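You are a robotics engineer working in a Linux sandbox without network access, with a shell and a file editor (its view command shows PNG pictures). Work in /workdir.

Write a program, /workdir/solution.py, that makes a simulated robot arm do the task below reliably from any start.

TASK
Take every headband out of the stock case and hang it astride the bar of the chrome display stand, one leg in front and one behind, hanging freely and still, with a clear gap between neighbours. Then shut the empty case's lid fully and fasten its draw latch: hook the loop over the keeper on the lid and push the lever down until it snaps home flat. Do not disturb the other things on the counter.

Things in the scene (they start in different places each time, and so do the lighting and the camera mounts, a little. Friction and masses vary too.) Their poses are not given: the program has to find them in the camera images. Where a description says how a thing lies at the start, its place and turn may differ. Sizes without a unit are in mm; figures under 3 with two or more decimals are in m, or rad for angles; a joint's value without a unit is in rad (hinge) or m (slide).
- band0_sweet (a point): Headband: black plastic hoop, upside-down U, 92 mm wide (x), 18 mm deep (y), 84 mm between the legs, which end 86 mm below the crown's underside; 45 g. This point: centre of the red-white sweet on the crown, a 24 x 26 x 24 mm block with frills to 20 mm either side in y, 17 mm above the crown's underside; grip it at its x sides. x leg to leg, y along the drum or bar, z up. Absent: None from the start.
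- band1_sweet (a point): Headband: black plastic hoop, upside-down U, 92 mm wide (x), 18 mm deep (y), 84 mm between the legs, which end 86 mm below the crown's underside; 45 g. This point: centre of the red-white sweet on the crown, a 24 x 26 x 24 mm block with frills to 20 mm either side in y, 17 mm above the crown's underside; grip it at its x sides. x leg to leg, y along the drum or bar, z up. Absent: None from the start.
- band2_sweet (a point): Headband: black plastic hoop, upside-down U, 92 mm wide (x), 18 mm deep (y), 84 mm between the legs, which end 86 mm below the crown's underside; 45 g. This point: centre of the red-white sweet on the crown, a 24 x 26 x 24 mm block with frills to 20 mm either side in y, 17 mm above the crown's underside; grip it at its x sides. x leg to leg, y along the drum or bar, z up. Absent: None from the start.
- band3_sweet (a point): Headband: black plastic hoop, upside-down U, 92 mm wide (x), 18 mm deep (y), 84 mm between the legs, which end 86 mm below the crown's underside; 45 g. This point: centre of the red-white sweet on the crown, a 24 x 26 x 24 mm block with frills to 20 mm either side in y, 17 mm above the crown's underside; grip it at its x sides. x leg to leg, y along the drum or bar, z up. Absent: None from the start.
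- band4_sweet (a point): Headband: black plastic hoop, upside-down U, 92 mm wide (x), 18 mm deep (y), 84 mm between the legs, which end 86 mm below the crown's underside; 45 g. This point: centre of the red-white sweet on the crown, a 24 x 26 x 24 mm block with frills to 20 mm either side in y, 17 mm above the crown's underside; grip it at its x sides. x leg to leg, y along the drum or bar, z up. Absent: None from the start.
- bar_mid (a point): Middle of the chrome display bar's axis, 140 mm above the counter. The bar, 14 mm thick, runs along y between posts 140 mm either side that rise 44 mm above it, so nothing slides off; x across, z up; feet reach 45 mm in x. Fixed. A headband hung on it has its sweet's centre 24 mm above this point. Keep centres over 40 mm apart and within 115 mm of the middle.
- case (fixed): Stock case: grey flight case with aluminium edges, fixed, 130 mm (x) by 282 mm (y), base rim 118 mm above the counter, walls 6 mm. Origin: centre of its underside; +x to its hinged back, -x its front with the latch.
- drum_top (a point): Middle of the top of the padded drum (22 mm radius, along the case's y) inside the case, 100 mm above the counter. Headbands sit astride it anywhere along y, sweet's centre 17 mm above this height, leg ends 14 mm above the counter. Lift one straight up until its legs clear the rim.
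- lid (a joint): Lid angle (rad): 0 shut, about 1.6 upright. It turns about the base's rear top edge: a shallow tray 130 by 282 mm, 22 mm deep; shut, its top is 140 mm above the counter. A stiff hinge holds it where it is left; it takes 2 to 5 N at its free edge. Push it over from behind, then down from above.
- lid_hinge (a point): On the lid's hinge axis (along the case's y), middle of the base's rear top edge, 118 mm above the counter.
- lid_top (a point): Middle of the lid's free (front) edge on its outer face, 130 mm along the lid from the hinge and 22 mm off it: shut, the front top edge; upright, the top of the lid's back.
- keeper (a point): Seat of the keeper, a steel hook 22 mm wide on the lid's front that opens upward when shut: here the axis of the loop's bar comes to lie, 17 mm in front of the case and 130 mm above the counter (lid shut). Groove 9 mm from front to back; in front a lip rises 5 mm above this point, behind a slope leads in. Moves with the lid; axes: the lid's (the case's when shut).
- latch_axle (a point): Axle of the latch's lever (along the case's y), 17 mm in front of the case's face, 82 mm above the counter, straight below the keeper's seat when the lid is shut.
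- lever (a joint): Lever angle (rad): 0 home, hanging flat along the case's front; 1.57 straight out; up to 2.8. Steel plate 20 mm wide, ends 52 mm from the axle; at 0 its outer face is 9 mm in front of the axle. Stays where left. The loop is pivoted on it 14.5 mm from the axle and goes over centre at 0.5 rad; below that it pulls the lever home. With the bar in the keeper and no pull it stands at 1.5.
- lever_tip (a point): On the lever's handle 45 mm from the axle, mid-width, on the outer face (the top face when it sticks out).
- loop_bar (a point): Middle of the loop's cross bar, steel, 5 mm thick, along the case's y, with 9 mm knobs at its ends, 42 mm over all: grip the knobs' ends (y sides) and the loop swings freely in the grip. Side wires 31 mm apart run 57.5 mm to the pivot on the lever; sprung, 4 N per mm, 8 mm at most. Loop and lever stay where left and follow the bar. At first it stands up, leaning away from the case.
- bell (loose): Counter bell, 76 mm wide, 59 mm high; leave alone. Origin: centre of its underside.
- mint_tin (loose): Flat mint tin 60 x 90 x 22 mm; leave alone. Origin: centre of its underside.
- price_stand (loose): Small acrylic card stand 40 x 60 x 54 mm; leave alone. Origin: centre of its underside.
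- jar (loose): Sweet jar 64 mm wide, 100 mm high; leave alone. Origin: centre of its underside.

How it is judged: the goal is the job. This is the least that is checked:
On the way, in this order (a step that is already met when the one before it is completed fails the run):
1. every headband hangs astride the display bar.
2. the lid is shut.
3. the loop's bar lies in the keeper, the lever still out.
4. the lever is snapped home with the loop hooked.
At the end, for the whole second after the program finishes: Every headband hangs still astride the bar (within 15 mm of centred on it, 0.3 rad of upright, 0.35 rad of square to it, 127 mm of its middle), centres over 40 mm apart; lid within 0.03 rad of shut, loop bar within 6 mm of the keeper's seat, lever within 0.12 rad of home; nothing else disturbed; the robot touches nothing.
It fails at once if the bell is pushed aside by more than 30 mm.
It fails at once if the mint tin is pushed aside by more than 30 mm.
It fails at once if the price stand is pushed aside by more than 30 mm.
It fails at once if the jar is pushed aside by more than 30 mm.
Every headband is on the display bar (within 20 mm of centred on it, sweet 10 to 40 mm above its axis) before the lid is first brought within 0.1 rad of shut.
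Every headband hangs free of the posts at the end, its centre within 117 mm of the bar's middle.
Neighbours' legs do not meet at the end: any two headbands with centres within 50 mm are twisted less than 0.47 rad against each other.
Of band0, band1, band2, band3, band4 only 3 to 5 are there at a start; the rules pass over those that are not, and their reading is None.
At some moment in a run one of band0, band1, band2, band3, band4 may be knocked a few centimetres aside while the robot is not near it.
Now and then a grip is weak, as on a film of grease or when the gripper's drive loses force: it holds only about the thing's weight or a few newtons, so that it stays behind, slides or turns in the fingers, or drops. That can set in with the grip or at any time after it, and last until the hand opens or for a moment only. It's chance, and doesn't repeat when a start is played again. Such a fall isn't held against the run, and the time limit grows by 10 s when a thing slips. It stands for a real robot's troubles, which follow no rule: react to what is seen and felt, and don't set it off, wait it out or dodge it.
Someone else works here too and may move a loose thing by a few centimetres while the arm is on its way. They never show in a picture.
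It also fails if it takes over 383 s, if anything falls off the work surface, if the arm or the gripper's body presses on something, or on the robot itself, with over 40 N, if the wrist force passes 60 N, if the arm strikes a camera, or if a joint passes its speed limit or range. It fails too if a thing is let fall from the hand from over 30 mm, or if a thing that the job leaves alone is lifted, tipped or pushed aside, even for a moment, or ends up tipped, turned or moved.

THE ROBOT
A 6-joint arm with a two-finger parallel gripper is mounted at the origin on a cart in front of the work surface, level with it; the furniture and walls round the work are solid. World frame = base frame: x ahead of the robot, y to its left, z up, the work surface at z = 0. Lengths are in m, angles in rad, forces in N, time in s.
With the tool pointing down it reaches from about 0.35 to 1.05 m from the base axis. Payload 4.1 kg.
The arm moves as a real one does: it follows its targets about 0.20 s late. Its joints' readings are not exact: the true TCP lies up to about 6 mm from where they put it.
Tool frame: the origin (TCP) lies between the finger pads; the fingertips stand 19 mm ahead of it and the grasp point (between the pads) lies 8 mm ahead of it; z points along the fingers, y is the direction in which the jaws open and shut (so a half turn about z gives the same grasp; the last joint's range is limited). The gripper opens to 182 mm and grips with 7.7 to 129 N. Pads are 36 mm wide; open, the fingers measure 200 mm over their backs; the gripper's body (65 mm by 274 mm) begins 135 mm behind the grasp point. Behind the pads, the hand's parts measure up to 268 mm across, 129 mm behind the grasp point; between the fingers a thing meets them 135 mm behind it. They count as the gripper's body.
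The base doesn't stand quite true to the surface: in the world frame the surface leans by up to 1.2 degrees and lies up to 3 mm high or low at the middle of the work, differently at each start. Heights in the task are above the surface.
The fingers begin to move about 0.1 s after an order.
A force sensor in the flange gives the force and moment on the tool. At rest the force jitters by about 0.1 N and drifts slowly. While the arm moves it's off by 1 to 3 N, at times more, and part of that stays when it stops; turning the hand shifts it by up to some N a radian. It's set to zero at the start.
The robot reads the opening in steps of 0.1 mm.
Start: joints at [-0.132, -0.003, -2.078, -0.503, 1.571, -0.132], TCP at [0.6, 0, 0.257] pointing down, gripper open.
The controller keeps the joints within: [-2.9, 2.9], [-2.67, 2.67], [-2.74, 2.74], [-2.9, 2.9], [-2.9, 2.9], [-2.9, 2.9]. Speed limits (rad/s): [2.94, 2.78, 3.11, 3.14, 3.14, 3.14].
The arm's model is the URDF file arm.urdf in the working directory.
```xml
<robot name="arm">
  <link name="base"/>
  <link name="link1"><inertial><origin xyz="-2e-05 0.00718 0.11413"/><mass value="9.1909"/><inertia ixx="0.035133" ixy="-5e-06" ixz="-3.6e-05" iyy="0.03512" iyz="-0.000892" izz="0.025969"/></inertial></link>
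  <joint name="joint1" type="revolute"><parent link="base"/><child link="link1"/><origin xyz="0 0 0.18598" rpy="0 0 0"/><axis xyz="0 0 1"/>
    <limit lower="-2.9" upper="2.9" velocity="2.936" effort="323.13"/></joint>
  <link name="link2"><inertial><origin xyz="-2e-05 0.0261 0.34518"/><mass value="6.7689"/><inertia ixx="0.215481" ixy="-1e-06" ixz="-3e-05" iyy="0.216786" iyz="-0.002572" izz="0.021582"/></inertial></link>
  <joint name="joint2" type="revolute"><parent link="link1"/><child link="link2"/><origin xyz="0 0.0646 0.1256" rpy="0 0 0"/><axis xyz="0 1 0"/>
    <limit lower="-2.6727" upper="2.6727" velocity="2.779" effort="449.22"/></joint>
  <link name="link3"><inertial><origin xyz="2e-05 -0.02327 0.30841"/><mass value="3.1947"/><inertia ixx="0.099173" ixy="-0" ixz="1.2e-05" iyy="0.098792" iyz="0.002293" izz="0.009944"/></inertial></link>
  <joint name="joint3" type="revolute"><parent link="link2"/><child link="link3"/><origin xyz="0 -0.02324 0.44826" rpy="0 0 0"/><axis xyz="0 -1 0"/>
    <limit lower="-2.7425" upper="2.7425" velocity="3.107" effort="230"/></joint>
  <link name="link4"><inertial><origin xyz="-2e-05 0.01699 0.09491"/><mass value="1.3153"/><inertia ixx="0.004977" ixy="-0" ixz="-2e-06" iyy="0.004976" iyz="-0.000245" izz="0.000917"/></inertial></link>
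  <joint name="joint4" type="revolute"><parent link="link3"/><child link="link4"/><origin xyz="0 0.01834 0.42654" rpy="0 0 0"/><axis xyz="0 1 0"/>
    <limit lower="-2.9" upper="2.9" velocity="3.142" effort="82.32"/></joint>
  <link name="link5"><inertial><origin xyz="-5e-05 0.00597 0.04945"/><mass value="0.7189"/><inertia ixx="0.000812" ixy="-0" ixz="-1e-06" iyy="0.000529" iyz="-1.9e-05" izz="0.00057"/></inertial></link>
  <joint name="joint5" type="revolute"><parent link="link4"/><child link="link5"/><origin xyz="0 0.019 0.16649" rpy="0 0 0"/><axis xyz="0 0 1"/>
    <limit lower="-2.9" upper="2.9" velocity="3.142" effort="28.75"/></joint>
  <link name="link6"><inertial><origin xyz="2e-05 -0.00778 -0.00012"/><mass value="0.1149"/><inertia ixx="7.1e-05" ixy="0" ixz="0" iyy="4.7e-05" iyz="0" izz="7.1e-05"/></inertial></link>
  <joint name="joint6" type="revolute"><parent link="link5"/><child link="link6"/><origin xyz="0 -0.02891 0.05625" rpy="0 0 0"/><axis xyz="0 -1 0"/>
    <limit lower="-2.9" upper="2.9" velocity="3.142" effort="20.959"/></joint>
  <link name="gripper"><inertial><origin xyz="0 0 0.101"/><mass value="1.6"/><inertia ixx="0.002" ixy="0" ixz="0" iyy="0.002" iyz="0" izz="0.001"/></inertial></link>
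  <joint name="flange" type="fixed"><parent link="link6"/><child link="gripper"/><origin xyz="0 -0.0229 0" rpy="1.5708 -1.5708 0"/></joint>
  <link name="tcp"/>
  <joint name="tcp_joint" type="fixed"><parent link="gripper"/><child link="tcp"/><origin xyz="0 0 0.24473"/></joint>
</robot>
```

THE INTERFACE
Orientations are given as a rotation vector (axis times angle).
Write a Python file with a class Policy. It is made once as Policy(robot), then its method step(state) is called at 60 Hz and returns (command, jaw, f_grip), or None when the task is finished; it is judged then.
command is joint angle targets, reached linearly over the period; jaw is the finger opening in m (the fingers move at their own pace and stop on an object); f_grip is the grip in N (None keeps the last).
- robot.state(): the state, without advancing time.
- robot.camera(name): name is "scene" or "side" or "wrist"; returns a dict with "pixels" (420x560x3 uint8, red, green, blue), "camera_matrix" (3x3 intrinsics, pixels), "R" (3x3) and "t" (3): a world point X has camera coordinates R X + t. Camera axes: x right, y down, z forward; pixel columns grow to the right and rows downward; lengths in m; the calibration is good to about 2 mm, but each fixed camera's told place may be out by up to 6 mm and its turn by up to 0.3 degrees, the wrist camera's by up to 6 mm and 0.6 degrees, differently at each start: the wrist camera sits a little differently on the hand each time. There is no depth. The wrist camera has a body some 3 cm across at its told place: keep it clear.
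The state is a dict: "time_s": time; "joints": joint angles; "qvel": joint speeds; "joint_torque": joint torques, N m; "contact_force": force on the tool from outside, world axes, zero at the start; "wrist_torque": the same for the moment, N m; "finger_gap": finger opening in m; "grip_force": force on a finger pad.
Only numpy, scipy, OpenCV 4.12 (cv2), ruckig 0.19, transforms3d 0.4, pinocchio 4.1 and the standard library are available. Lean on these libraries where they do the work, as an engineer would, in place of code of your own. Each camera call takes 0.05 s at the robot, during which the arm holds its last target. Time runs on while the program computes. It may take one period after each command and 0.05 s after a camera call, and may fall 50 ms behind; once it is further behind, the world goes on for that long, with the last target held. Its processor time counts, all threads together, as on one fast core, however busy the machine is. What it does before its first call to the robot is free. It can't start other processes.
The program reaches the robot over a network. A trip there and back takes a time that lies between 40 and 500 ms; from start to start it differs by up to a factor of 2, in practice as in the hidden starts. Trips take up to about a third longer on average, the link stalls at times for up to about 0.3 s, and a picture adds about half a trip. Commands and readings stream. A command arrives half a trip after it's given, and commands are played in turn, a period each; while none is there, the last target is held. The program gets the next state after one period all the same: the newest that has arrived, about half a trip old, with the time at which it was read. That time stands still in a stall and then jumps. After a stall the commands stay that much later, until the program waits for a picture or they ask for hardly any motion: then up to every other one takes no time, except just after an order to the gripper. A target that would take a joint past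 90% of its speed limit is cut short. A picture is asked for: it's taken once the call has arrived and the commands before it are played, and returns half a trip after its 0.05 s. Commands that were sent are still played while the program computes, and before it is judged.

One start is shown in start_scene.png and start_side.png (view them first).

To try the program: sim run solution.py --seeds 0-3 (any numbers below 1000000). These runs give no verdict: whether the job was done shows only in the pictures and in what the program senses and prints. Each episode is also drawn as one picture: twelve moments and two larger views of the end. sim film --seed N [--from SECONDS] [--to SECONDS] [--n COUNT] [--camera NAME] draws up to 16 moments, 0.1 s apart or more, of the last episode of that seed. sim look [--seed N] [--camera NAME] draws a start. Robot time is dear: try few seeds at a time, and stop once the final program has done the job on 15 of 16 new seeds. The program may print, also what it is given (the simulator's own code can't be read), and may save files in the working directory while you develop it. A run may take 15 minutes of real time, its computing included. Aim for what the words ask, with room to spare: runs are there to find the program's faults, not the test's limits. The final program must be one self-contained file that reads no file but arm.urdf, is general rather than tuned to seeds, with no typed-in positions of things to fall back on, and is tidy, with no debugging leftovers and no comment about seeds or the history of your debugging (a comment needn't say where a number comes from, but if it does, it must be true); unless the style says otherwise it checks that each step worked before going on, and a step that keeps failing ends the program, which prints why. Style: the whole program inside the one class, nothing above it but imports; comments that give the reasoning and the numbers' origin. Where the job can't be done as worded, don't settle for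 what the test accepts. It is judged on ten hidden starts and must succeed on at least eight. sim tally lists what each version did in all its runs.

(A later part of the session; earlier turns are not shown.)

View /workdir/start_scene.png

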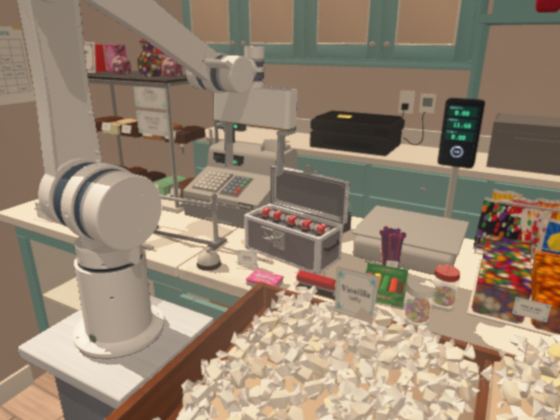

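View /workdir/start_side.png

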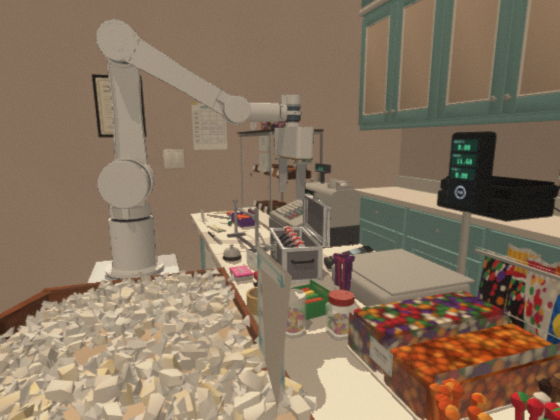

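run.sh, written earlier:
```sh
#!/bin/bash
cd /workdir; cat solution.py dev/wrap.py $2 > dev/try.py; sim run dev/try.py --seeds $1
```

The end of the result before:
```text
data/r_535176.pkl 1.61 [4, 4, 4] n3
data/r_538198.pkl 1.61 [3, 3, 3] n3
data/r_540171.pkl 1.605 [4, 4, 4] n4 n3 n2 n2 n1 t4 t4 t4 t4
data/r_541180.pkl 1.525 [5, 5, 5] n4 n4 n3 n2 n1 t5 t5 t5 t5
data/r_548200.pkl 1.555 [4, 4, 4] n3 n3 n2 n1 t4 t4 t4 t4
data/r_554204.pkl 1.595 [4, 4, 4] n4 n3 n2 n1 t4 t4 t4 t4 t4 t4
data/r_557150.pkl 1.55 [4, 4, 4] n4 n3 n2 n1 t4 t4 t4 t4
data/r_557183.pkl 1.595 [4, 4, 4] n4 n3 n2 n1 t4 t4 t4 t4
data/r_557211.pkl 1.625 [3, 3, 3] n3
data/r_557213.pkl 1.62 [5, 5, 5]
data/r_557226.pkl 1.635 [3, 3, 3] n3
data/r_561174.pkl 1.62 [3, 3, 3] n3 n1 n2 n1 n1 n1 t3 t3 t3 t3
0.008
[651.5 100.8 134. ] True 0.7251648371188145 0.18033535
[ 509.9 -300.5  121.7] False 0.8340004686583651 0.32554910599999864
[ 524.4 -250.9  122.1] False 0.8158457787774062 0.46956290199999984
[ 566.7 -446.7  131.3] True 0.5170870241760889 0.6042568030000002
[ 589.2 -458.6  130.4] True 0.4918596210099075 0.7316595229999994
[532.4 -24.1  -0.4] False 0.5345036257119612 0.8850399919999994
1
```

```bash
cd /workdir && wc solution.py && cat solution.py | head -560
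```

```bash
cd /workdir && cat dev/run.sh dev/wrap.py dev/ed.py dev/drop.py; sim tally | tail -30
```

```text
 1130  7673 61856 solution.py
from itertools import product

import cv2
import numpy as np
import pinocchio as pin
import ruckig
from scipy.optimize import least_squares
from scipy.spatial.transform import Rotation


class Policy:
    """Hangs the headbands on the display bar, shuts the case and fastens its draw latch.

    The fixed cameras are too far off for a 9 mm groove, so everything is measured with the wrist
    camera. One fit of known edges over eight pictures gives the poses of case and stand together
    with the errors of the camera's mount and of the joints' readings.

    The job is a generator that yields once per control period. Lengths are in m and are the
    task's unless a comment says otherwise. The frames of case and stand have their origin on the
    counter, x to the back and y along the drum or bar; a headband's has its origin in the sweet.
    """

    class Failed(Exception):
        """A step that cannot be made to work; the message says why."""

    RATE = 60

    # Parts of the estimate: camera mount (x, y, z, yaw, pitch, roll), joint offsets, the counter's
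    # lean (pitch, roll), case and stand (x, y, z, yaw). SPREAD is how far each is expected to lie
    # from zero, going by the task's tolerances; 10 leaves a value free.
    MOUNT, JOINTS, LEAN, CASE, STAND = slice(0, 6), slice(6, 12), slice(12, 14), slice(14, 18), slice(18, 22)
    SPREAD = np.array([.004] * 3 + [.007] * 3 + [.003] * 6 + [.015] * 2 + [10, 10, .01, 10] * 2)

    TIP, PAD, BODY = .019, .018, .127  # TCP to fingertips, half a pad's width, TCP to the hand's body
    ON_DRUM, ON_BAR = .117, .164       # height of a sweet's centre
    TRAVEL = .32                       # TCP height: fingertips clear the open lid, carried legs the posts
    ACROSS = np.pi / 2                 # yaw at which the jaws close along x
    BAND_GAP = .046                    # jaws round a sweet: 11 mm to spare on each side
    AXLE, SEAT = np.array([-.082, 0, .082]), np.array([-.082, 0, .13])  # of the latch, in the case's frame
    CRANK, LOOP = .0145, .0575         # axle to the loop's pivot, pivot to the loop's bar

    # Safety zones round the shop's fixed furniture, the tall cabinet and the till: the hand stays
    # out of all that lies beyond x, left of y and below z. Measured beforehand from pictures and,
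    # for the cabinet's overhanging top, by touch; 10 to 20 mm are added in x and y.
    KEEP_OUT = ((.6, .333, .8), (.607, -.025, .2))

    def __init__(self, robot):
        cv2.setNumThreads(1)
        self.robot = robot
        self.model = pin.buildModelFromUrdf("arm.urdf")
        self.data = self.model.createData()
        self.tcp = self.model.getFrameId("tcp")
        self.random = np.random.default_rng(0)
        self.est = np.zeros(len(self.SPREAD))
        self.first_views = []
        self.lid = 0.             # the lid's angle
        self.count = 0            # headbands in all
        self.stock = []           # sweets last seen on the drum, in the case's frame
        self.hung = []            # y of each headband on the bar
        self.touched = np.eye(4)  # pose at which a force last stopped a move
        self.state = robot.state()
        self.q = self.home = np.array(self.state["joints"])
        self.jaw, self.grip = .182, 15.
        shot = robot.camera("wrist")
        self.K = np.array(shot["camera_matrix"])
        self.told_mount = np.linalg.inv(self.told_pose(shot) @ self.fk(self.q))
        self.job = self.run()

    def step(self, state):
        self.state = state
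        try:
            next(self.job)
        except StopIteration:
            return None
        except self.Failed as why:
            print("Stopped:", why)
            return None
        return self.q.copy(), self.jaw, self.grip

    def run(self):
        yield from self.survey()
        yield from self.hang_all()
        yield from self.shut_lid()
        yield from self.fasten_latch()
        # A headband may have been knocked while the arm was at the case.
        if not (yield from self.tidy_bar()):
            raise self.Failed("a headband has left the bar")
        print("Done")

    # ---- Poses and kinematics

    @staticmethod
    def pose(x=0., y=0., z=0., yaw=0., pitch=0., roll=0.):
        T = np.eye(4)
        T[:3, :3] = pin.rpy.rpyToMatrix(float(roll), float(pitch), float(yaw))
        T[:3, 3] = x, y, z
        return T

    @staticmethod
    def apply(T, points):
        return np.asarray(points) @ T[:3, :3].T + T[:3, 3]

    @staticmethod
    def local(frame, points):
        return (np.asarray(points) - frame[:3, 3]) @ frame[:3, :3]

    def fk(self, q):
        pin.framesForwardKinematics(self.model, self.data, q)
        return self.data.oMf[self.tcp].homogeneous.copy()

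    def ik(self, T, q):
        """Joints near q that put the TCP at T, or None."""
        for _ in range(40):
            A = self.fk(q)
            e = np.r_[T[:3, 3] - A[:3, 3], pin.log3(T[:3, :3] @ A[:3, :3].T)]
            if np.abs(e).max() < 1e-5:
                return q if np.all(np.abs(q) < self.model.upperPositionLimit - .03) else None
            J = pin.computeFrameJacobian(self.model, self.data, q, self.tcp, pin.LOCAL_WORLD_ALIGNED)
            dq = np.linalg.solve(J.T @ J + 1e-6 * np.eye(6), J.T @ e)
            q = q + dq / max(1., np.abs(dq).max() / .3)
        return None

    def solve(self, T):
        """Joints for T in the start's posture, with the last joint unwound."""
        q = self.home.copy()
        q[0] += np.arctan2(T[1, 3], T[0, 3])
        heading = np.arctan2(T[1, 0] + T[0, 1], T[0, 0] - T[1, 1])
        q[5] = (q[0] - heading + np.pi) % (2 * np.pi) - np.pi
        return self.ik(T, q)

    def intrusion(self, T):
        """How deep body, fingertips or camera reach into a safety zone; negative when clear."""
        hand = [(x, y, z) for x in (-.0325, .0325) for y in np.linspace(-.137, .137, 15) for z in (-self.BODY, -.23)]
        hand += [(x, y, self.TIP) for x in (-self.PAD, self.PAD) for y in (-.035, .035)]
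        hand += [self.told_mount[:3, 3] + (.02, y, 0) for y in (-.02, .02)]
        p = self.local(self.pose(0, 0, 0, 0, *self.est[self.LEAN]), self.apply(T, hand))
        return max(((p - corner) * (1, 1, -1)).min(1).max() for corner in self.KEEP_OUT)

    def reachable(self, *poses):
        """Whether all poses keep off the safety zones, the joint limits and the wrist's singularity."""
        for T in poses:
            q = self.solve(T) if self.intrusion(T) < 0 else None
            if q is None or np.any(np.abs(q) > self.model.upperPositionLimit - .05) or abs(q[4] - np.pi / 2) > 1.2:
                return False
        return True

    def frame(self, part, est):
        x, y, z, yaw = est[part]
        return self.pose(x, y, z, 0, *est[self.LEAN]) @ self.pose(yaw=yaw)

    @property
    def case(self):
        return self.frame(self.CASE, self.est)

    @property
    def stand(self):
        return self.frame(self.STAND, self.est)

    @property
    def target(self):
        return self.fk(self.q + self.est[self.JOINTS])

    @property
    def reached(self):
        return self.fk(self.state["joints"] + self.est[self.JOINTS])

    def lid_frame(self, angle):
        return self.case @ self.pose(.065, 0, .118, pitch=angle)

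    def raised(self, T, height):
        return self.pose(*self.case[:3, 2] * height) @ T

    def hand(self, frame, point, yaw=0., lean=0., at=(0, 0, 0)):
        """Hand pointing down with its own point `at` on `point` of `frame`, its top leaning to the front."""
        return frame @ self.pose(*point, pitch=-lean) @ self.pose(yaw=yaw, roll=np.pi) @ self.pose(*np.negative(at))

    def aimed(self, frame, point, distance, yaw=0., lean=0.):
        """Pose that shows `point` in the picture's upper half, which the fingers leave free."""
        for d in distance + np.arange(0, .2, .02):
            T = self.hand(frame, point, yaw, lean, self.apply(self.told_mount, (0, -.15 * d, d)))
            while self.intrusion(T) > -.005:
                T[0, 3] -= .005
            if self.reachable(T):
                break
        return T

    # ---- Motion

    def progress(self, duration, ramp):
        """Jerk-limited run from 0 to 1, a value per period; speeding up and slowing down add `ramp` s."""
        task, curve = ruckig.InputParameter(1), ruckig.Trajectory(1)
        speed = 1 / max(duration, .02)
        task.current_position, task.target_position = [0.], [1.]
        task.max_velocity, task.max_acceleration, task.max_jerk = [speed], [2 * speed / ramp], [4 * speed / ramp ** 2]
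        ruckig.Ruckig(1).calculate(task, curve)
        times = np.linspace(0, curve.duration, int(curve.duration * self.RATE) + 2)[1:]
        return [curve.at_time(t)[0][0] for t in times]

    def glide(self, q, speed):
        for self.q in np.linspace(self.q, q, int(np.abs(q - self.q).max() * self.RATE / speed) + 2)[1:]:
            yield

    def follow(self, path, duration, limit=None, ramp=.5, rest=None, hold=0.):
        """Runs along path(0..1); False if the force came to differ from `rest` by `limit` N."""
        rest = np.array(self.state["contact_force"]) if rest is None else rest
        for s in self.progress(duration, ramp) + [1.] * round(hold * self.RATE):
            q = self.ik(path(s), self.q + self.est[self.JOINTS])
            if q is None:
                raise self.Failed("a pose on the way is out of the arm's reach")
            yield from self.glide(q - self.est[self.JOINTS], 2.)
            if limit and np.linalg.norm(self.state["contact_force"] - rest) > limit:
                # The target has run ahead of the arm: take it back to 2 mm short of the touch.
                self.touched = self.reached
                back = path(s - .01)[:3, 3] - path(s)[:3, 3]
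                q = self.ik(self.pose(*back * .002 / (np.linalg.norm(back) + 1e-9)) @ self.touched, q)
                yield from self.glide(self.state["joints"] if q is None else q - self.est[self.JOINTS], .5)
                return False
        return True

    @staticmethod
    def line(A, B):
        """Straight path from pose A to pose B, its length and its turn."""
        shift, turn = B[:3, 3] - A[:3, 3], pin.log3(B[:3, :3] @ A[:3, :3].T)
        return (lambda s: pin.SE3(pin.exp3(s * turn) @ A[:3, :3], A[:3, 3] + s * shift).homogeneous,
                np.linalg.norm(shift), np.linalg.norm(turn))

    def move(self, T, speed, limit=None, rest=None, hold=0.):
        """Straight move; a radian of turn is given the time of 0.22 m."""
        path, length, angle = self.line(self.target, T)
        ramp = .5 if speed > .1 else .3
        return (yield from self.follow(path, max(length, .22 * angle) / speed, limit, ramp, rest, hold))

    def travel(self, T, speed=.3):
        """Move in free space: turns the way the last joint can, and bows out round the safety zones."""
        q = self.solve(T)
        if q is None:
            raise self.Failed("a pose is out of the arm's reach")
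        spin = q[5] - self.q[5] if abs(q[5] - self.q[5]) > 2. else 0.
        straight, length, angle = self.line(self.target, T @ self.pose(yaw=-spin))

        def path(s):
            return self.pose(-detour * np.sin(np.pi * s)) @ straight(s) @ self.pose(yaw=s * spin)
        margin = min(.015, .03 * length)
        for detour in np.arange(0, .2, .02):
            if max(self.intrusion(path(s)) + margin * np.sin(np.pi * s) for s in np.linspace(.05, .95, 15)) < 0:
                break
        yield from self.follow(path, max(np.hypot(length, 3 * detour), .22 * max(angle, abs(spin))) / speed)

    def rise(self, height, limit=None):
        climb = height - self.local(self.case, self.target[:3, 3])[2]
        return climb < .001 or (yield from self.move(self.raised(self.target, climb), .15, limit))

    def approach(self, T, speed, limit):
        """Guarded move that stays on guard until the arm, which lags, has arrived."""
        arrived = yield from self.move(T, speed, limit, hold=.55)
        yield from self.settle(.05)
        return arrived

    def take_up(self, T):
        """Goes the first 2.5 mm towards T and waits. A joint that reverses sticks for a moment,
        which at speed would throw the hand several mm off its line."""
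        path, length, _ = self.line(self.target, T)
        yield from self.move(path(min(1., .0025 / (length + 1e-9))), .05)
        yield from self.settle()

    def press(self, direction, rest):
        """Creeps up to 8 mm; True once something solid answers. The arm was measured to be some
        25 N/mm stiff and the force is known half a second late, hence the pace."""
        yield from self.settle()
        return not (yield from self.move(self.pose(*direction * .008) @ self.target, .0007, 7, rest))

    def wait(self, seconds):
        """Holds still; returns the mean force."""
        forces = []
        for _ in range(round(seconds * self.RATE)):
            yield
            forces.append(self.state["contact_force"])
        return np.mean(forces, axis=0)

    def settle(self, least=.55):
        yield from self.wait(least)
        for _ in range(round(1.2 * self.RATE)):
            if self.line(self.target, self.reached)[1] < .001 and np.abs(self.state["joints"] - self.q).max() < .0015:
                break
            yield

    def open_to(self, gap):
        self.jaw = gap
        for _ in range(4 * self.RATE):
            yield
            if abs(self.state["finger_gap"] - gap) < .002:
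                return
        raise self.Failed("the fingers do not reach the opening asked for")

    def close(self, force):
        """Closes until the fingers have moved and come to rest; returns their gap."""
        self.jaw, self.grip = 0., force
        gaps = []
        for _ in range(3 * self.RATE):
            yield
            gaps.append(self.state["finger_gap"])
            stopped = gaps[-1] < gaps[0] - .003 and np.ptp(gaps[-20:]) < .0003
            if stopped and (self.state["grip_force"] > force / 3 or gaps[-1] < .002):
                break
        return gaps[-1]

    # ---- The wrist camera

    @staticmethod
    def told_pose(shot):
        return pin.SE3(np.array(shot["R"]), np.array(shot["t"])).homogeneous

    def to_camera(self, view, part, est=None):
        """Transform into the camera from a frame, from CASE or STAND, or from the tool (MOUNT)."""
        est = self.est if est is None else est
        mount = self.told_mount @ self.pose(*est[self.MOUNT])
        if part is self.MOUNT:
            return np.linalg.inv(mount)
        T = np.linalg.inv(self.fk(view["q"] + est[self.JOINTS]) @ mount)
        return T @ (self.frame(part, est) if isinstance(part, slice) else part)

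    def project(self, T, points):
        p = self.apply(T, points) @ self.K.T
        return p[..., :2] / np.maximum(p[..., 2:], 1e-3)

    def ray(self, view, frame, pixel):
        T = np.linalg.inv(self.to_camera(view, frame))
        return T[:3, 3], T[:3, :3] @ np.linalg.solve(self.K, np.r_[pixel, 1])

    def on_plane(self, view, frame, pixel, height):
        eye, d = self.ray(view, frame, pixel)
        return eye + d * (height - eye[2]) / d[2]

    @staticmethod
    def lookup(image, pixels):
        grid = pixels.reshape(len(pixels), -1, 2).astype(np.float32)
        return cv2.remap(image, grid, None, cv2.INTER_LINEAR).reshape(pixels.shape[:-1])

    def look(self, T):
        yield from self.travel(T)
        yield from self.settle()
        return self.picture()

    def picture(self):
        return self.make_view(self.robot.camera("wrist"), self.state["finger_gap"])

    def make_view(self, shot, gap):
        """A picture with the joints it was taken at and the mask of what the hand leaves "free"."""
        rgb = np.asarray(shot["pixels"])
        grey = cv2.cvtColor(rgb, cv2.COLOR_RGB2GRAY).astype(np.float32)
        q = self.ik(np.linalg.inv(self.told_mount @ self.told_pose(shot)), self.q)
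        view = dict(rgb=rgb, grey=grey, gap=gap, q=self.q if q is None else q, red=self.red_mask(rgb),
                    log=cv2.GaussianBlur(np.log(grey + 10), (0, 0), .7),  # edges count alike in sun and shade
                    value=cv2.GaussianBlur(rgb.max(2).astype(np.float32), (0, 0), 1.),
                    free=np.zeros(grey.shape, np.uint8))
        view["free"][2:325 if gap > .17 else 300, 2:-2] = 1  # lower rows show the body or the carriages
        for side in (-1, 1):
            finger = [(x, side * (gap / 2 + y), z) for x in (-.021, .021)
                      for y, z in ((-.001, .021), (.011, .021), (-.001, -.11), (.028, -.11))]
            corners = self.project(self.to_camera(view, self.MOUNT), finger)
            cv2.fillConvexPoly(view["free"], cv2.convexHull(corners.round().astype(np.int32)), 0)
        return view

    # ---- Finding case and stand by their edges
    # An edge is (start, end, radius, sign). A radius makes it one flank of a rod. The sign is -1
    # if its left side is the darker one and 0 if either may be.

    @staticmethod
    def dark_rectangle(y, z, half_x, half_y):
        c = [(a * half_x, y + b * half_y, z) for a, b in ((-1, -1), (1, -1), (1, 1), (-1, 1))]
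        return [(c[i], c[(i + 1) % 4], 0., -1) for i in range(4)]

    def case_edges(self):
        """The opening inside the aluminium rim, measured in pictures. The rim's outer edge is of
        no use: the counter can be just as bright."""
        return self.dark_rectangle(0, .118, .058, .135)

    def stand_edges(self):
        """The two feet (width and mean height measured in pictures) and the bar."""
        return (self.dark_rectangle(-.14, .005, .045, .0173) + self.dark_rectangle(.14, .005, .045, .0173)
                + [((0, -.12, .14), (0, .12, .14), r, 0) for r in (-.007, .007)])

    def pad_edges(self, gap):
        """Tip and far side of each pad: they tie the camera to the true fingers."""
        return [edge for y in (-gap / 2, gap / 2) for edge in (((-.015, y, self.TIP), (.013, y, self.TIP), 0., 0),
                                                               ((-self.PAD, y, .015), (-self.PAD, y, -.025), 0., 0))]

    @staticmethod
    def sample(edges, step):
        """Rows of (point, direction, radius, sign) along the edges."""
        rows = []
        for a, b, radius, sign in edges:
            d = np.subtract(b, a)
            n = max(1, round(np.linalg.norm(d) / step))
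            rows += [np.r_[a + d * (i + .5) / n, d / np.linalg.norm(d), radius, sign] for i in range(n)]
        return np.array(rows)

    def edge_pixels(self, T, samples):
        """The samples' points on the outline, with their pixels, tangents and left normals."""
        side = np.cross(np.linalg.inv(T)[:3, 3] - samples[..., :3], samples[..., 3:6])
        points = samples[..., :3] + side * samples[..., 6:7] / (np.linalg.norm(side, axis=-1, keepdims=True) + 1e-12)
        u = self.project(T, points)
        t = self.project(T, points + 1e-3 * samples[..., 3:6]) - u
        t /= np.linalg.norm(t, axis=-1, keepdims=True) + 1e-12
        return points, u, t, t[..., ::-1] * (1, -1)

    def match_edges(self, view, part, samples, reach):
        """For each sample the nearest clear step in brightness within `reach` pixels, if any."""
        points, u, t, n = self.edge_pixels(self.to_camera(view, part), samples)
        d = np.arange(-reach - 1.5, reach + 1.6, .5)
        grid = u[:, None, None] + d[:, None, None] * n[:, None, None] + np.arange(-2, 3)[:, None] * t[:, None, None]
        profile = self.lookup(view["grey"], grid).mean(2)
        step = profile[:, 4:] - profile[:, :-4]
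        step = np.where(samples[:, 7:] == 0, np.abs(step), step * samples[:, 7:])
        contrast = (step / (profile[:, 4:] + profile[:, :-4] + 20))[:, 1:-1]
        peak = (step[:, 1:-1] >= step[:, :-2]) & (step[:, 1:-1] > step[:, 2:])
        score = peak * np.minimum(contrast, .25) * np.exp(-(d[3:-3] / reach) ** 2)
        i, k = np.arange(len(u)), score.argmax(1)
        a, b, c = step[i, k], step[i, k + 1], step[i, k + 2]
        found = u + n * (d[3:-3][k] + .25 * (a - c) / np.minimum(a - 2 * b + c, -1e-6))[:, None]  # parabola's top
        ok = score[i, k] > .04
        if part is not self.MOUNT:
            ok &= self.lookup(view["free"], u) > 0
        return points[ok], found[ok], n[ok]

    def edge_support(self, views, frame, samples):
        """How well each of many sets of samples lies on edges that run its way, up to 1."""
        total, count = 0., 0.
        for view in views:
            _, u, t, n = self.edge_pixels(self.to_camera(view, frame), samples)
            across, along = (np.abs(self.lookup(view["log"], u + d) - self.lookup(view["log"], u - d)) for d in (n, t))
            free = self.lookup(view["free"], u)
            total = total + (free * (across - along) / (np.hypot(across, along) + .1)).sum(1)
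            count = count + free.sum(1)
        return total / np.maximum(count, samples.shape[1] * len(views) / 2)

    def search(self, views, edges):
        """Rough (x, y, z, yaw) of a shape anywhere on the counter ahead. For each yaw the pictures
        are redrawn from above at each edge's height, where the edges run along rows and columns
        and a box filter sums the votes for every place at once."""
        cell, size, middle = .003, np.array([180, 300]), (.56, 0)
        to_plane = np.array([[cell, 0, -cell * (size[1] - 1) / 2], [0, cell, -cell * (size[0] - 1) / 2], [0, 0, 1]])
        flags = cv2.INTER_LINEAR | cv2.WARP_INVERSE_MAP
        candidates = []
        for yaw in np.arange(-.8, .81, .03):
            total = np.zeros(size, np.float32)
            for view, z in product(views, {edge[0][2] for edge in edges}):
                H = self.K @ self.to_camera(view, self.pose(*middle, z, yaw))[:3, [1, 0, 3]] @ to_plane
                flat, free = (cv2.warpPerspective(view[k], H, size[::-1], flags=flags) for k in ("log", "free"))
                free = cv2.erode(free, None)
                slope = [np.clip(cv2.Sobel(flat, -1, k, 1 - k, ksize=1), -.5, .5) * free for k in (0, 1)]
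                for a, b, radius, sign in (edge for edge in edges if edge[0][2] == z):
                    length = np.linalg.norm(np.subtract(b, a))
                    left = np.array([a[1] - b[1], b[0] - a[0]]) / length
                    k, n = int(abs(left[1]) > .5), int(length / cell) | 1
                    vote = (slope[k] * float(left[k] * sign) if sign else np.abs(slope[k])) - .5 * np.abs(slope[1 - k])
                    vote = cv2.dilate(cv2.blur(vote, (1, n) if k else (n, 1)), None)
                    offset = (np.add(a, b)[:2] / 2 + radius * left) / cell
                    total += np.sqrt(length) * np.roll(vote, -offset.round().astype(int), (0, 1))
            peak = np.unravel_index(total.argmax(), size)
            place = self.apply(self.pose(*middle, 0, yaw), np.r_[(peak - (size - 1) / 2) * cell, 0])
            candidates.append((total[peak], *place, yaw))
        return max(candidates)[1:]

    def fit(self, views, reaches):
        """Refines the whole estimate, matching edges anew within each of `reaches` pixels.
        Returns for case and stand how many whole outlines' worth of points fit within a pixel."""
        shapes = [(self.CASE, self.sample(self.case_edges(), .012)), (self.STAND, self.sample(self.stand_edges(), .012))]

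        def misses(est, which):
            return np.concatenate([((self.project(self.to_camera(view, part, est), points) - found) * normal).sum(1)
                                   for view, part, points, found, normal in which])

        def cost(est, which, scale):
            r = misses(est, which)  # Cauchy loss on these alone: shadows give false matches
            return np.r_[np.sign(r) * scale * np.sqrt(np.log1p((r / scale) ** 2)), est / self.SPREAD]
        for reach in reaches:
            matches = [(view, part, *self.match_edges(view, part, samples, reach)) for view in views
                       for part, samples in shapes + [(self.MOUNT, self.sample(self.pad_edges(view["gap"]), .005))]]
            self.est = least_squares(cost, self.est, x_scale=.003, max_nfev=8, args=(matches, reach / 5)).x
        return [np.sum(np.abs(misses(self.est, [m for m in matches if m[1] is part])) < 1) / len(samples)
                for part, samples in shapes]

    def lid_angle(self, views):
        """The angle at which the open lid's rim (its trim adds 1 mm) best lies on edges."""
        rim = self.sample([((-.131, -.13, 0), (-.131, .13, 0), 0., 0)]
                          + [((-.125, y, 0), (-.02, y, 0), 0., 0) for y in (-.142, .142)], .01)
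        angles = np.arange(1.2, 2.2, .005)
        rims = [np.c_[self.apply(T, rim[:, :3]), rim[:, 3:6] @ T[:3, :3].T, rim[:, 6:]]
                for T in map(self.lid_frame, angles)]
        return angles[self.edge_support(views, np.eye(4), np.array(rims)).argmax()]

    def survey(self):
        """Sweeps the counter from above, then looks closer at what it found. Turning and leaning
        the hand between pictures is what tells the mount's error from the things' poses."""
        views = self.first_views
        for x, y in ((.46, .18), (.5, 0), (.48, -.18)):
            views.append((yield from self.look(self.hand(np.eye(4), (x, y, .42)))))
        self.est[self.CASE] = self.search(views, self.case_edges())
        self.est[self.STAND] = self.search(views, self.stand_edges())
        if min(self.fit(views, (10, 6))) < .6:
            raise self.Failed("the case or the stand was not found on the counter")
        for aim in ((self.case, (0, 0, .118), .43, -self.ACROSS), (self.case, (.02, 0, .118), .42, 0, .4),
                    (self.case, (0, 0, .118), .43, self.ACROSS), (self.stand, (0, 0, .1), .44, 0, -.15),
                    (self.stand, (0, 0, .1), .46, self.ACROSS, .25)):
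            views.append((yield from self.look(self.aimed(*aim))))
        if min(self.fit(views, (8, 6, 4, 3, 2))) < 1.5:
            raise self.Failed("the pictures disagree about the case or the stand")
        self.lid = self.lid_angle(views)
        self.stock = max((self.sweets_along(view, self.case, self.ON_DRUM) for view in views[3:6]), key=len)
        self.count = len(self.stock)
        if not self.count:
            raise self.Failed("no headband was seen in the case")
        print(f"{self.count} headbands in the case, lid open {self.lid:.2f} rad")

    # ---- Seeing headbands

    @staticmethod
    def red_mask(rgb):
        """Pure red, judged by differences, which survive haze and shade. Closing bridges the stripes."""
        r, g, b = cv2.split(cv2.GaussianBlur(rgb, (0, 0), .7).astype(np.float32))
        excess = r - (g + b) / 2
        red = ((excess > .25 * r + 5) & (np.abs(g - b) < .2 * excess + 2)).astype(np.uint8)
        return cv2.morphologyEx(red, cv2.MORPH_CLOSE, cv2.getStructuringElement(cv2.MORPH_ELLIPSE, (7, 7)))

    def red_blobs(self, view):
        """Centre, size (rad) and hull of each red patch that the picture's border does not cut."""
        blobs = []
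        for contour in cv2.findContours(view["red"], cv2.RETR_EXTERNAL, cv2.CHAIN_APPROX_SIMPLE)[0]:
            hull = cv2.convexHull(contour)[:, 0]
            m = cv2.moments(hull)
            if m["m00"] > 25 and hull.min() > 0 and hull[:, 0].max() < view["red"].shape[1] - 1:
                blobs.append((np.array([m["m10"], m["m01"]]) / m["m00"], np.sqrt(m["m00"]) / self.K[0, 0], hull))
        return blobs

    def sweets_along(self, view, frame, height):
        """Centres of the sweets over the frame's y axis, highest y first. Sweets that touch make
        one long patch, which is split by its length."""
        found = []
        for pixel, _, hull in self.red_blobs(view):
            p = self.on_plane(view, frame, pixel, height)
            width, length, _ = np.ptp([self.on_plane(view, frame, u, height) for u in hull], axis=0)
            if abs(p[0]) < .025 and abs(p[1]) < .135 and .015 < width < .04 and length > .014:
                n = 1 + int((length - .014) / .03)
                found += [p + (0, y, 0) for y in (np.linspace(-.5, .5, n) * (length - .026) if n > 1 else [0])]
        return sorted(found, key=lambda p: -p[1])

    @staticmethod
    def hoop():
        """Points on a headband's hoop: a half circle of 44 mm mean radius, then straight legs."""
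        half = [(.044 * np.sin(a), .044 * np.cos(a) - .059) for a in np.linspace(.45, np.pi / 2, 8)]
        half += [(.044, z) for z in np.linspace(-.066, -.099, 5)]
        return np.array([(side * x, y, z) for x, z in half for side in (-1, 1) for y in (-.007, 0, .007)])

    def hoop_support(self, views, part, poses, crown_only=False):
        """How black the pictures are where each pose puts the hoop, up to 1. Black is taken
        from the darkest pixels round the sweet, where the crown always shows."""
        hoop = self.hoop()
        hoop = hoop[hoop[:, 2] > -.05] if crown_only else hoop
        points = hoop @ poses[:, :3, :3].transpose(0, 2, 1) + poses[:, None, :3, 3]
```

```text
#!/bin/bash
cd /workdir; cat solution.py dev/wrap.py $2 > dev/try.py; sim run dev/try.py --seeds $1

import pickle as _pk
np.set_printoptions(precision=4,suppress=True,linewidth=170)
_Base=Policy
class Policy(_Base):
    def __init__(s,robot):
        s._v=[];s._l=[]
        super().__init__(robot)
    def make_view(s,shot,gap):
        import sys
        f=sys._getframe(3)
        s._v.append(dict(shot=shot,gap=gap,q=s.q.copy(),est=s.est.copy(),t=s.state['time_s'],pixels=shot['pixels'],who=f.f_code.co_name))
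        return super().make_view(shot,gap)
    def step(s,st):
        try: r=super().step(st)
        except Exception:
            import traceback;print(traceback.format_exc());r=None
        g=s.job;names=[]
        while g is not None and hasattr(g,'gi_code'): names.append(g.gi_code.co_name);g=g.gi_yieldfrom
        s._l.append((st,s.q.copy(),s.jaw,'/'.join(names[1:])))
        if r is None:
            pk={}
            for l in s._l:
                f=np.linalg.norm(l[0]['contact_force']);k=int(l[0]['time_s']/4)
                if f>max(9,pk.get(k,(0,))[0]): pk[k]=(round(float(f),1),l[0]['time_s'],'/'.join(l[3].split('/')[:4]))
            print('PEAKS',list(pk.values()))
            n='data/r_%05d.pkl'%(int(abs(s.est[14])*1e3)*1000+int(abs(s.est[15])*1e3))
            _pk.dump((s._v,s._l,dict(K=s.K,told_mount=s.told_mount,est=s.est,lid=getattr(s,'lid',0))),open(n,'wb'));print(n,(s.est*1e3).round(1))
        return r
class Ed:
    def __init__(s): s.t=open('solution.py').read()
    def r(s,a,b):
        assert s.t.count(a)==1,(s.t.count(a),a)
        s.t=s.t.replace(a,b)
    def f(s,name,b):
        import re
        i=s.t.index('    def %s('%name);m=re.search(r'\n\n    (def |@|# ---)',s.t[i:]);j=i+m.start()+1 if m else len(s.t)
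        s.t=s.t[:i]+b.strip('\n')+'\n'+s.t[j:]
    def w(s): open('solution.py','w').write(s.t)

_W=Policy
class Policy(_W):
    _n=0;_open=0;_last=0
    def step(s,st):
        if s._n>=len(DROPS) and (len(s.hung)>=1 and 'carry' not in s._l[-1][3]): s.job=iter(())
        r=super().step(st)
        if r is None: return r
        if s._n<len(DROPS) and 'carry_to_bar' in s._l[-1][3] and st['time_s']>s._last+15:
            z,y=DROPS[s._n]
            if s.target[2,3]>z and s.target[1,3]>y: s._n+=1;s._open=25;s._last=st['time_s'];print('DROP',st['time_s'],z,y)
        if s._open: s._open-=1;return r[0],.028,r[2]
        return r
DROPS=[(.19,-1),(.27,-1),(.25,-.04)]
version 1, dev/p0.py: 2 runs, on seeds 0-1; peak wrist force 0 N, highest fall 0 mm, largest shift of a thing to be left alone 0 mm
version 2, dev/p1.py: 2 runs, on seeds 2-3; peak wrist force 4 N, highest fall 0 mm, largest shift of a thing to be left alone 0 mm
version 3, dev/try.py: 1 runs, on seeds 3; peak wrist force 35 N, highest fall 2 mm, largest shift of a thing to be left alone 0 mm
version 4, dev/try.py: 1 runs, on seeds 2; peak wrist force 34 N, highest fall 1 mm, largest shift of a thing to be left alone 0 mm
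version 5, dev/try.py: 4 runs, on seeds 4-7; peak wrist force 49 N, highest fall 0 mm, largest shift of a thing to be left alone 0 mm
version 6, dev/try.py: 2 runs, on seeds 4-5; peak wrist force 28 N, highest fall 1 mm, largest shift of a thing to be left alone 0 mm
version 7, dev/try.py: 1 runs, on seeds 4; peak wrist force 19 N, highest fall 0 mm, largest shift of a thing to be left alone 0 mm
version 8, dev/try.py: 4 runs, on seeds 6-9; peak wrist force 14 N, highest fall 0 mm, largest shift of a thing to be left alone 0 mm
version 9, dev/try.py: 3 runs, on seeds 10-12; peak wrist force 6 N, highest fall 172 mm, largest shift of a thing to be left alone 0 mm
version 10, dev/try.py: 2 runs, on seeds 9,16; peak wrist force 6 N, highest fall 177 mm, largest shift of a thing to be left alone 15 mm
version 11, dev/try.py: 1 runs, on seeds 16; peak wrist force 6 N, highest fall 0 mm, largest shift of a thing to be left alone 0 mm
version 12, dev/try.py: 2 runs, on seeds 6,9; peak wrist force 24 N, highest fall 2 mm, largest shift of a thing to be left alone 0 mm
The program as it stands hasn't run.
```

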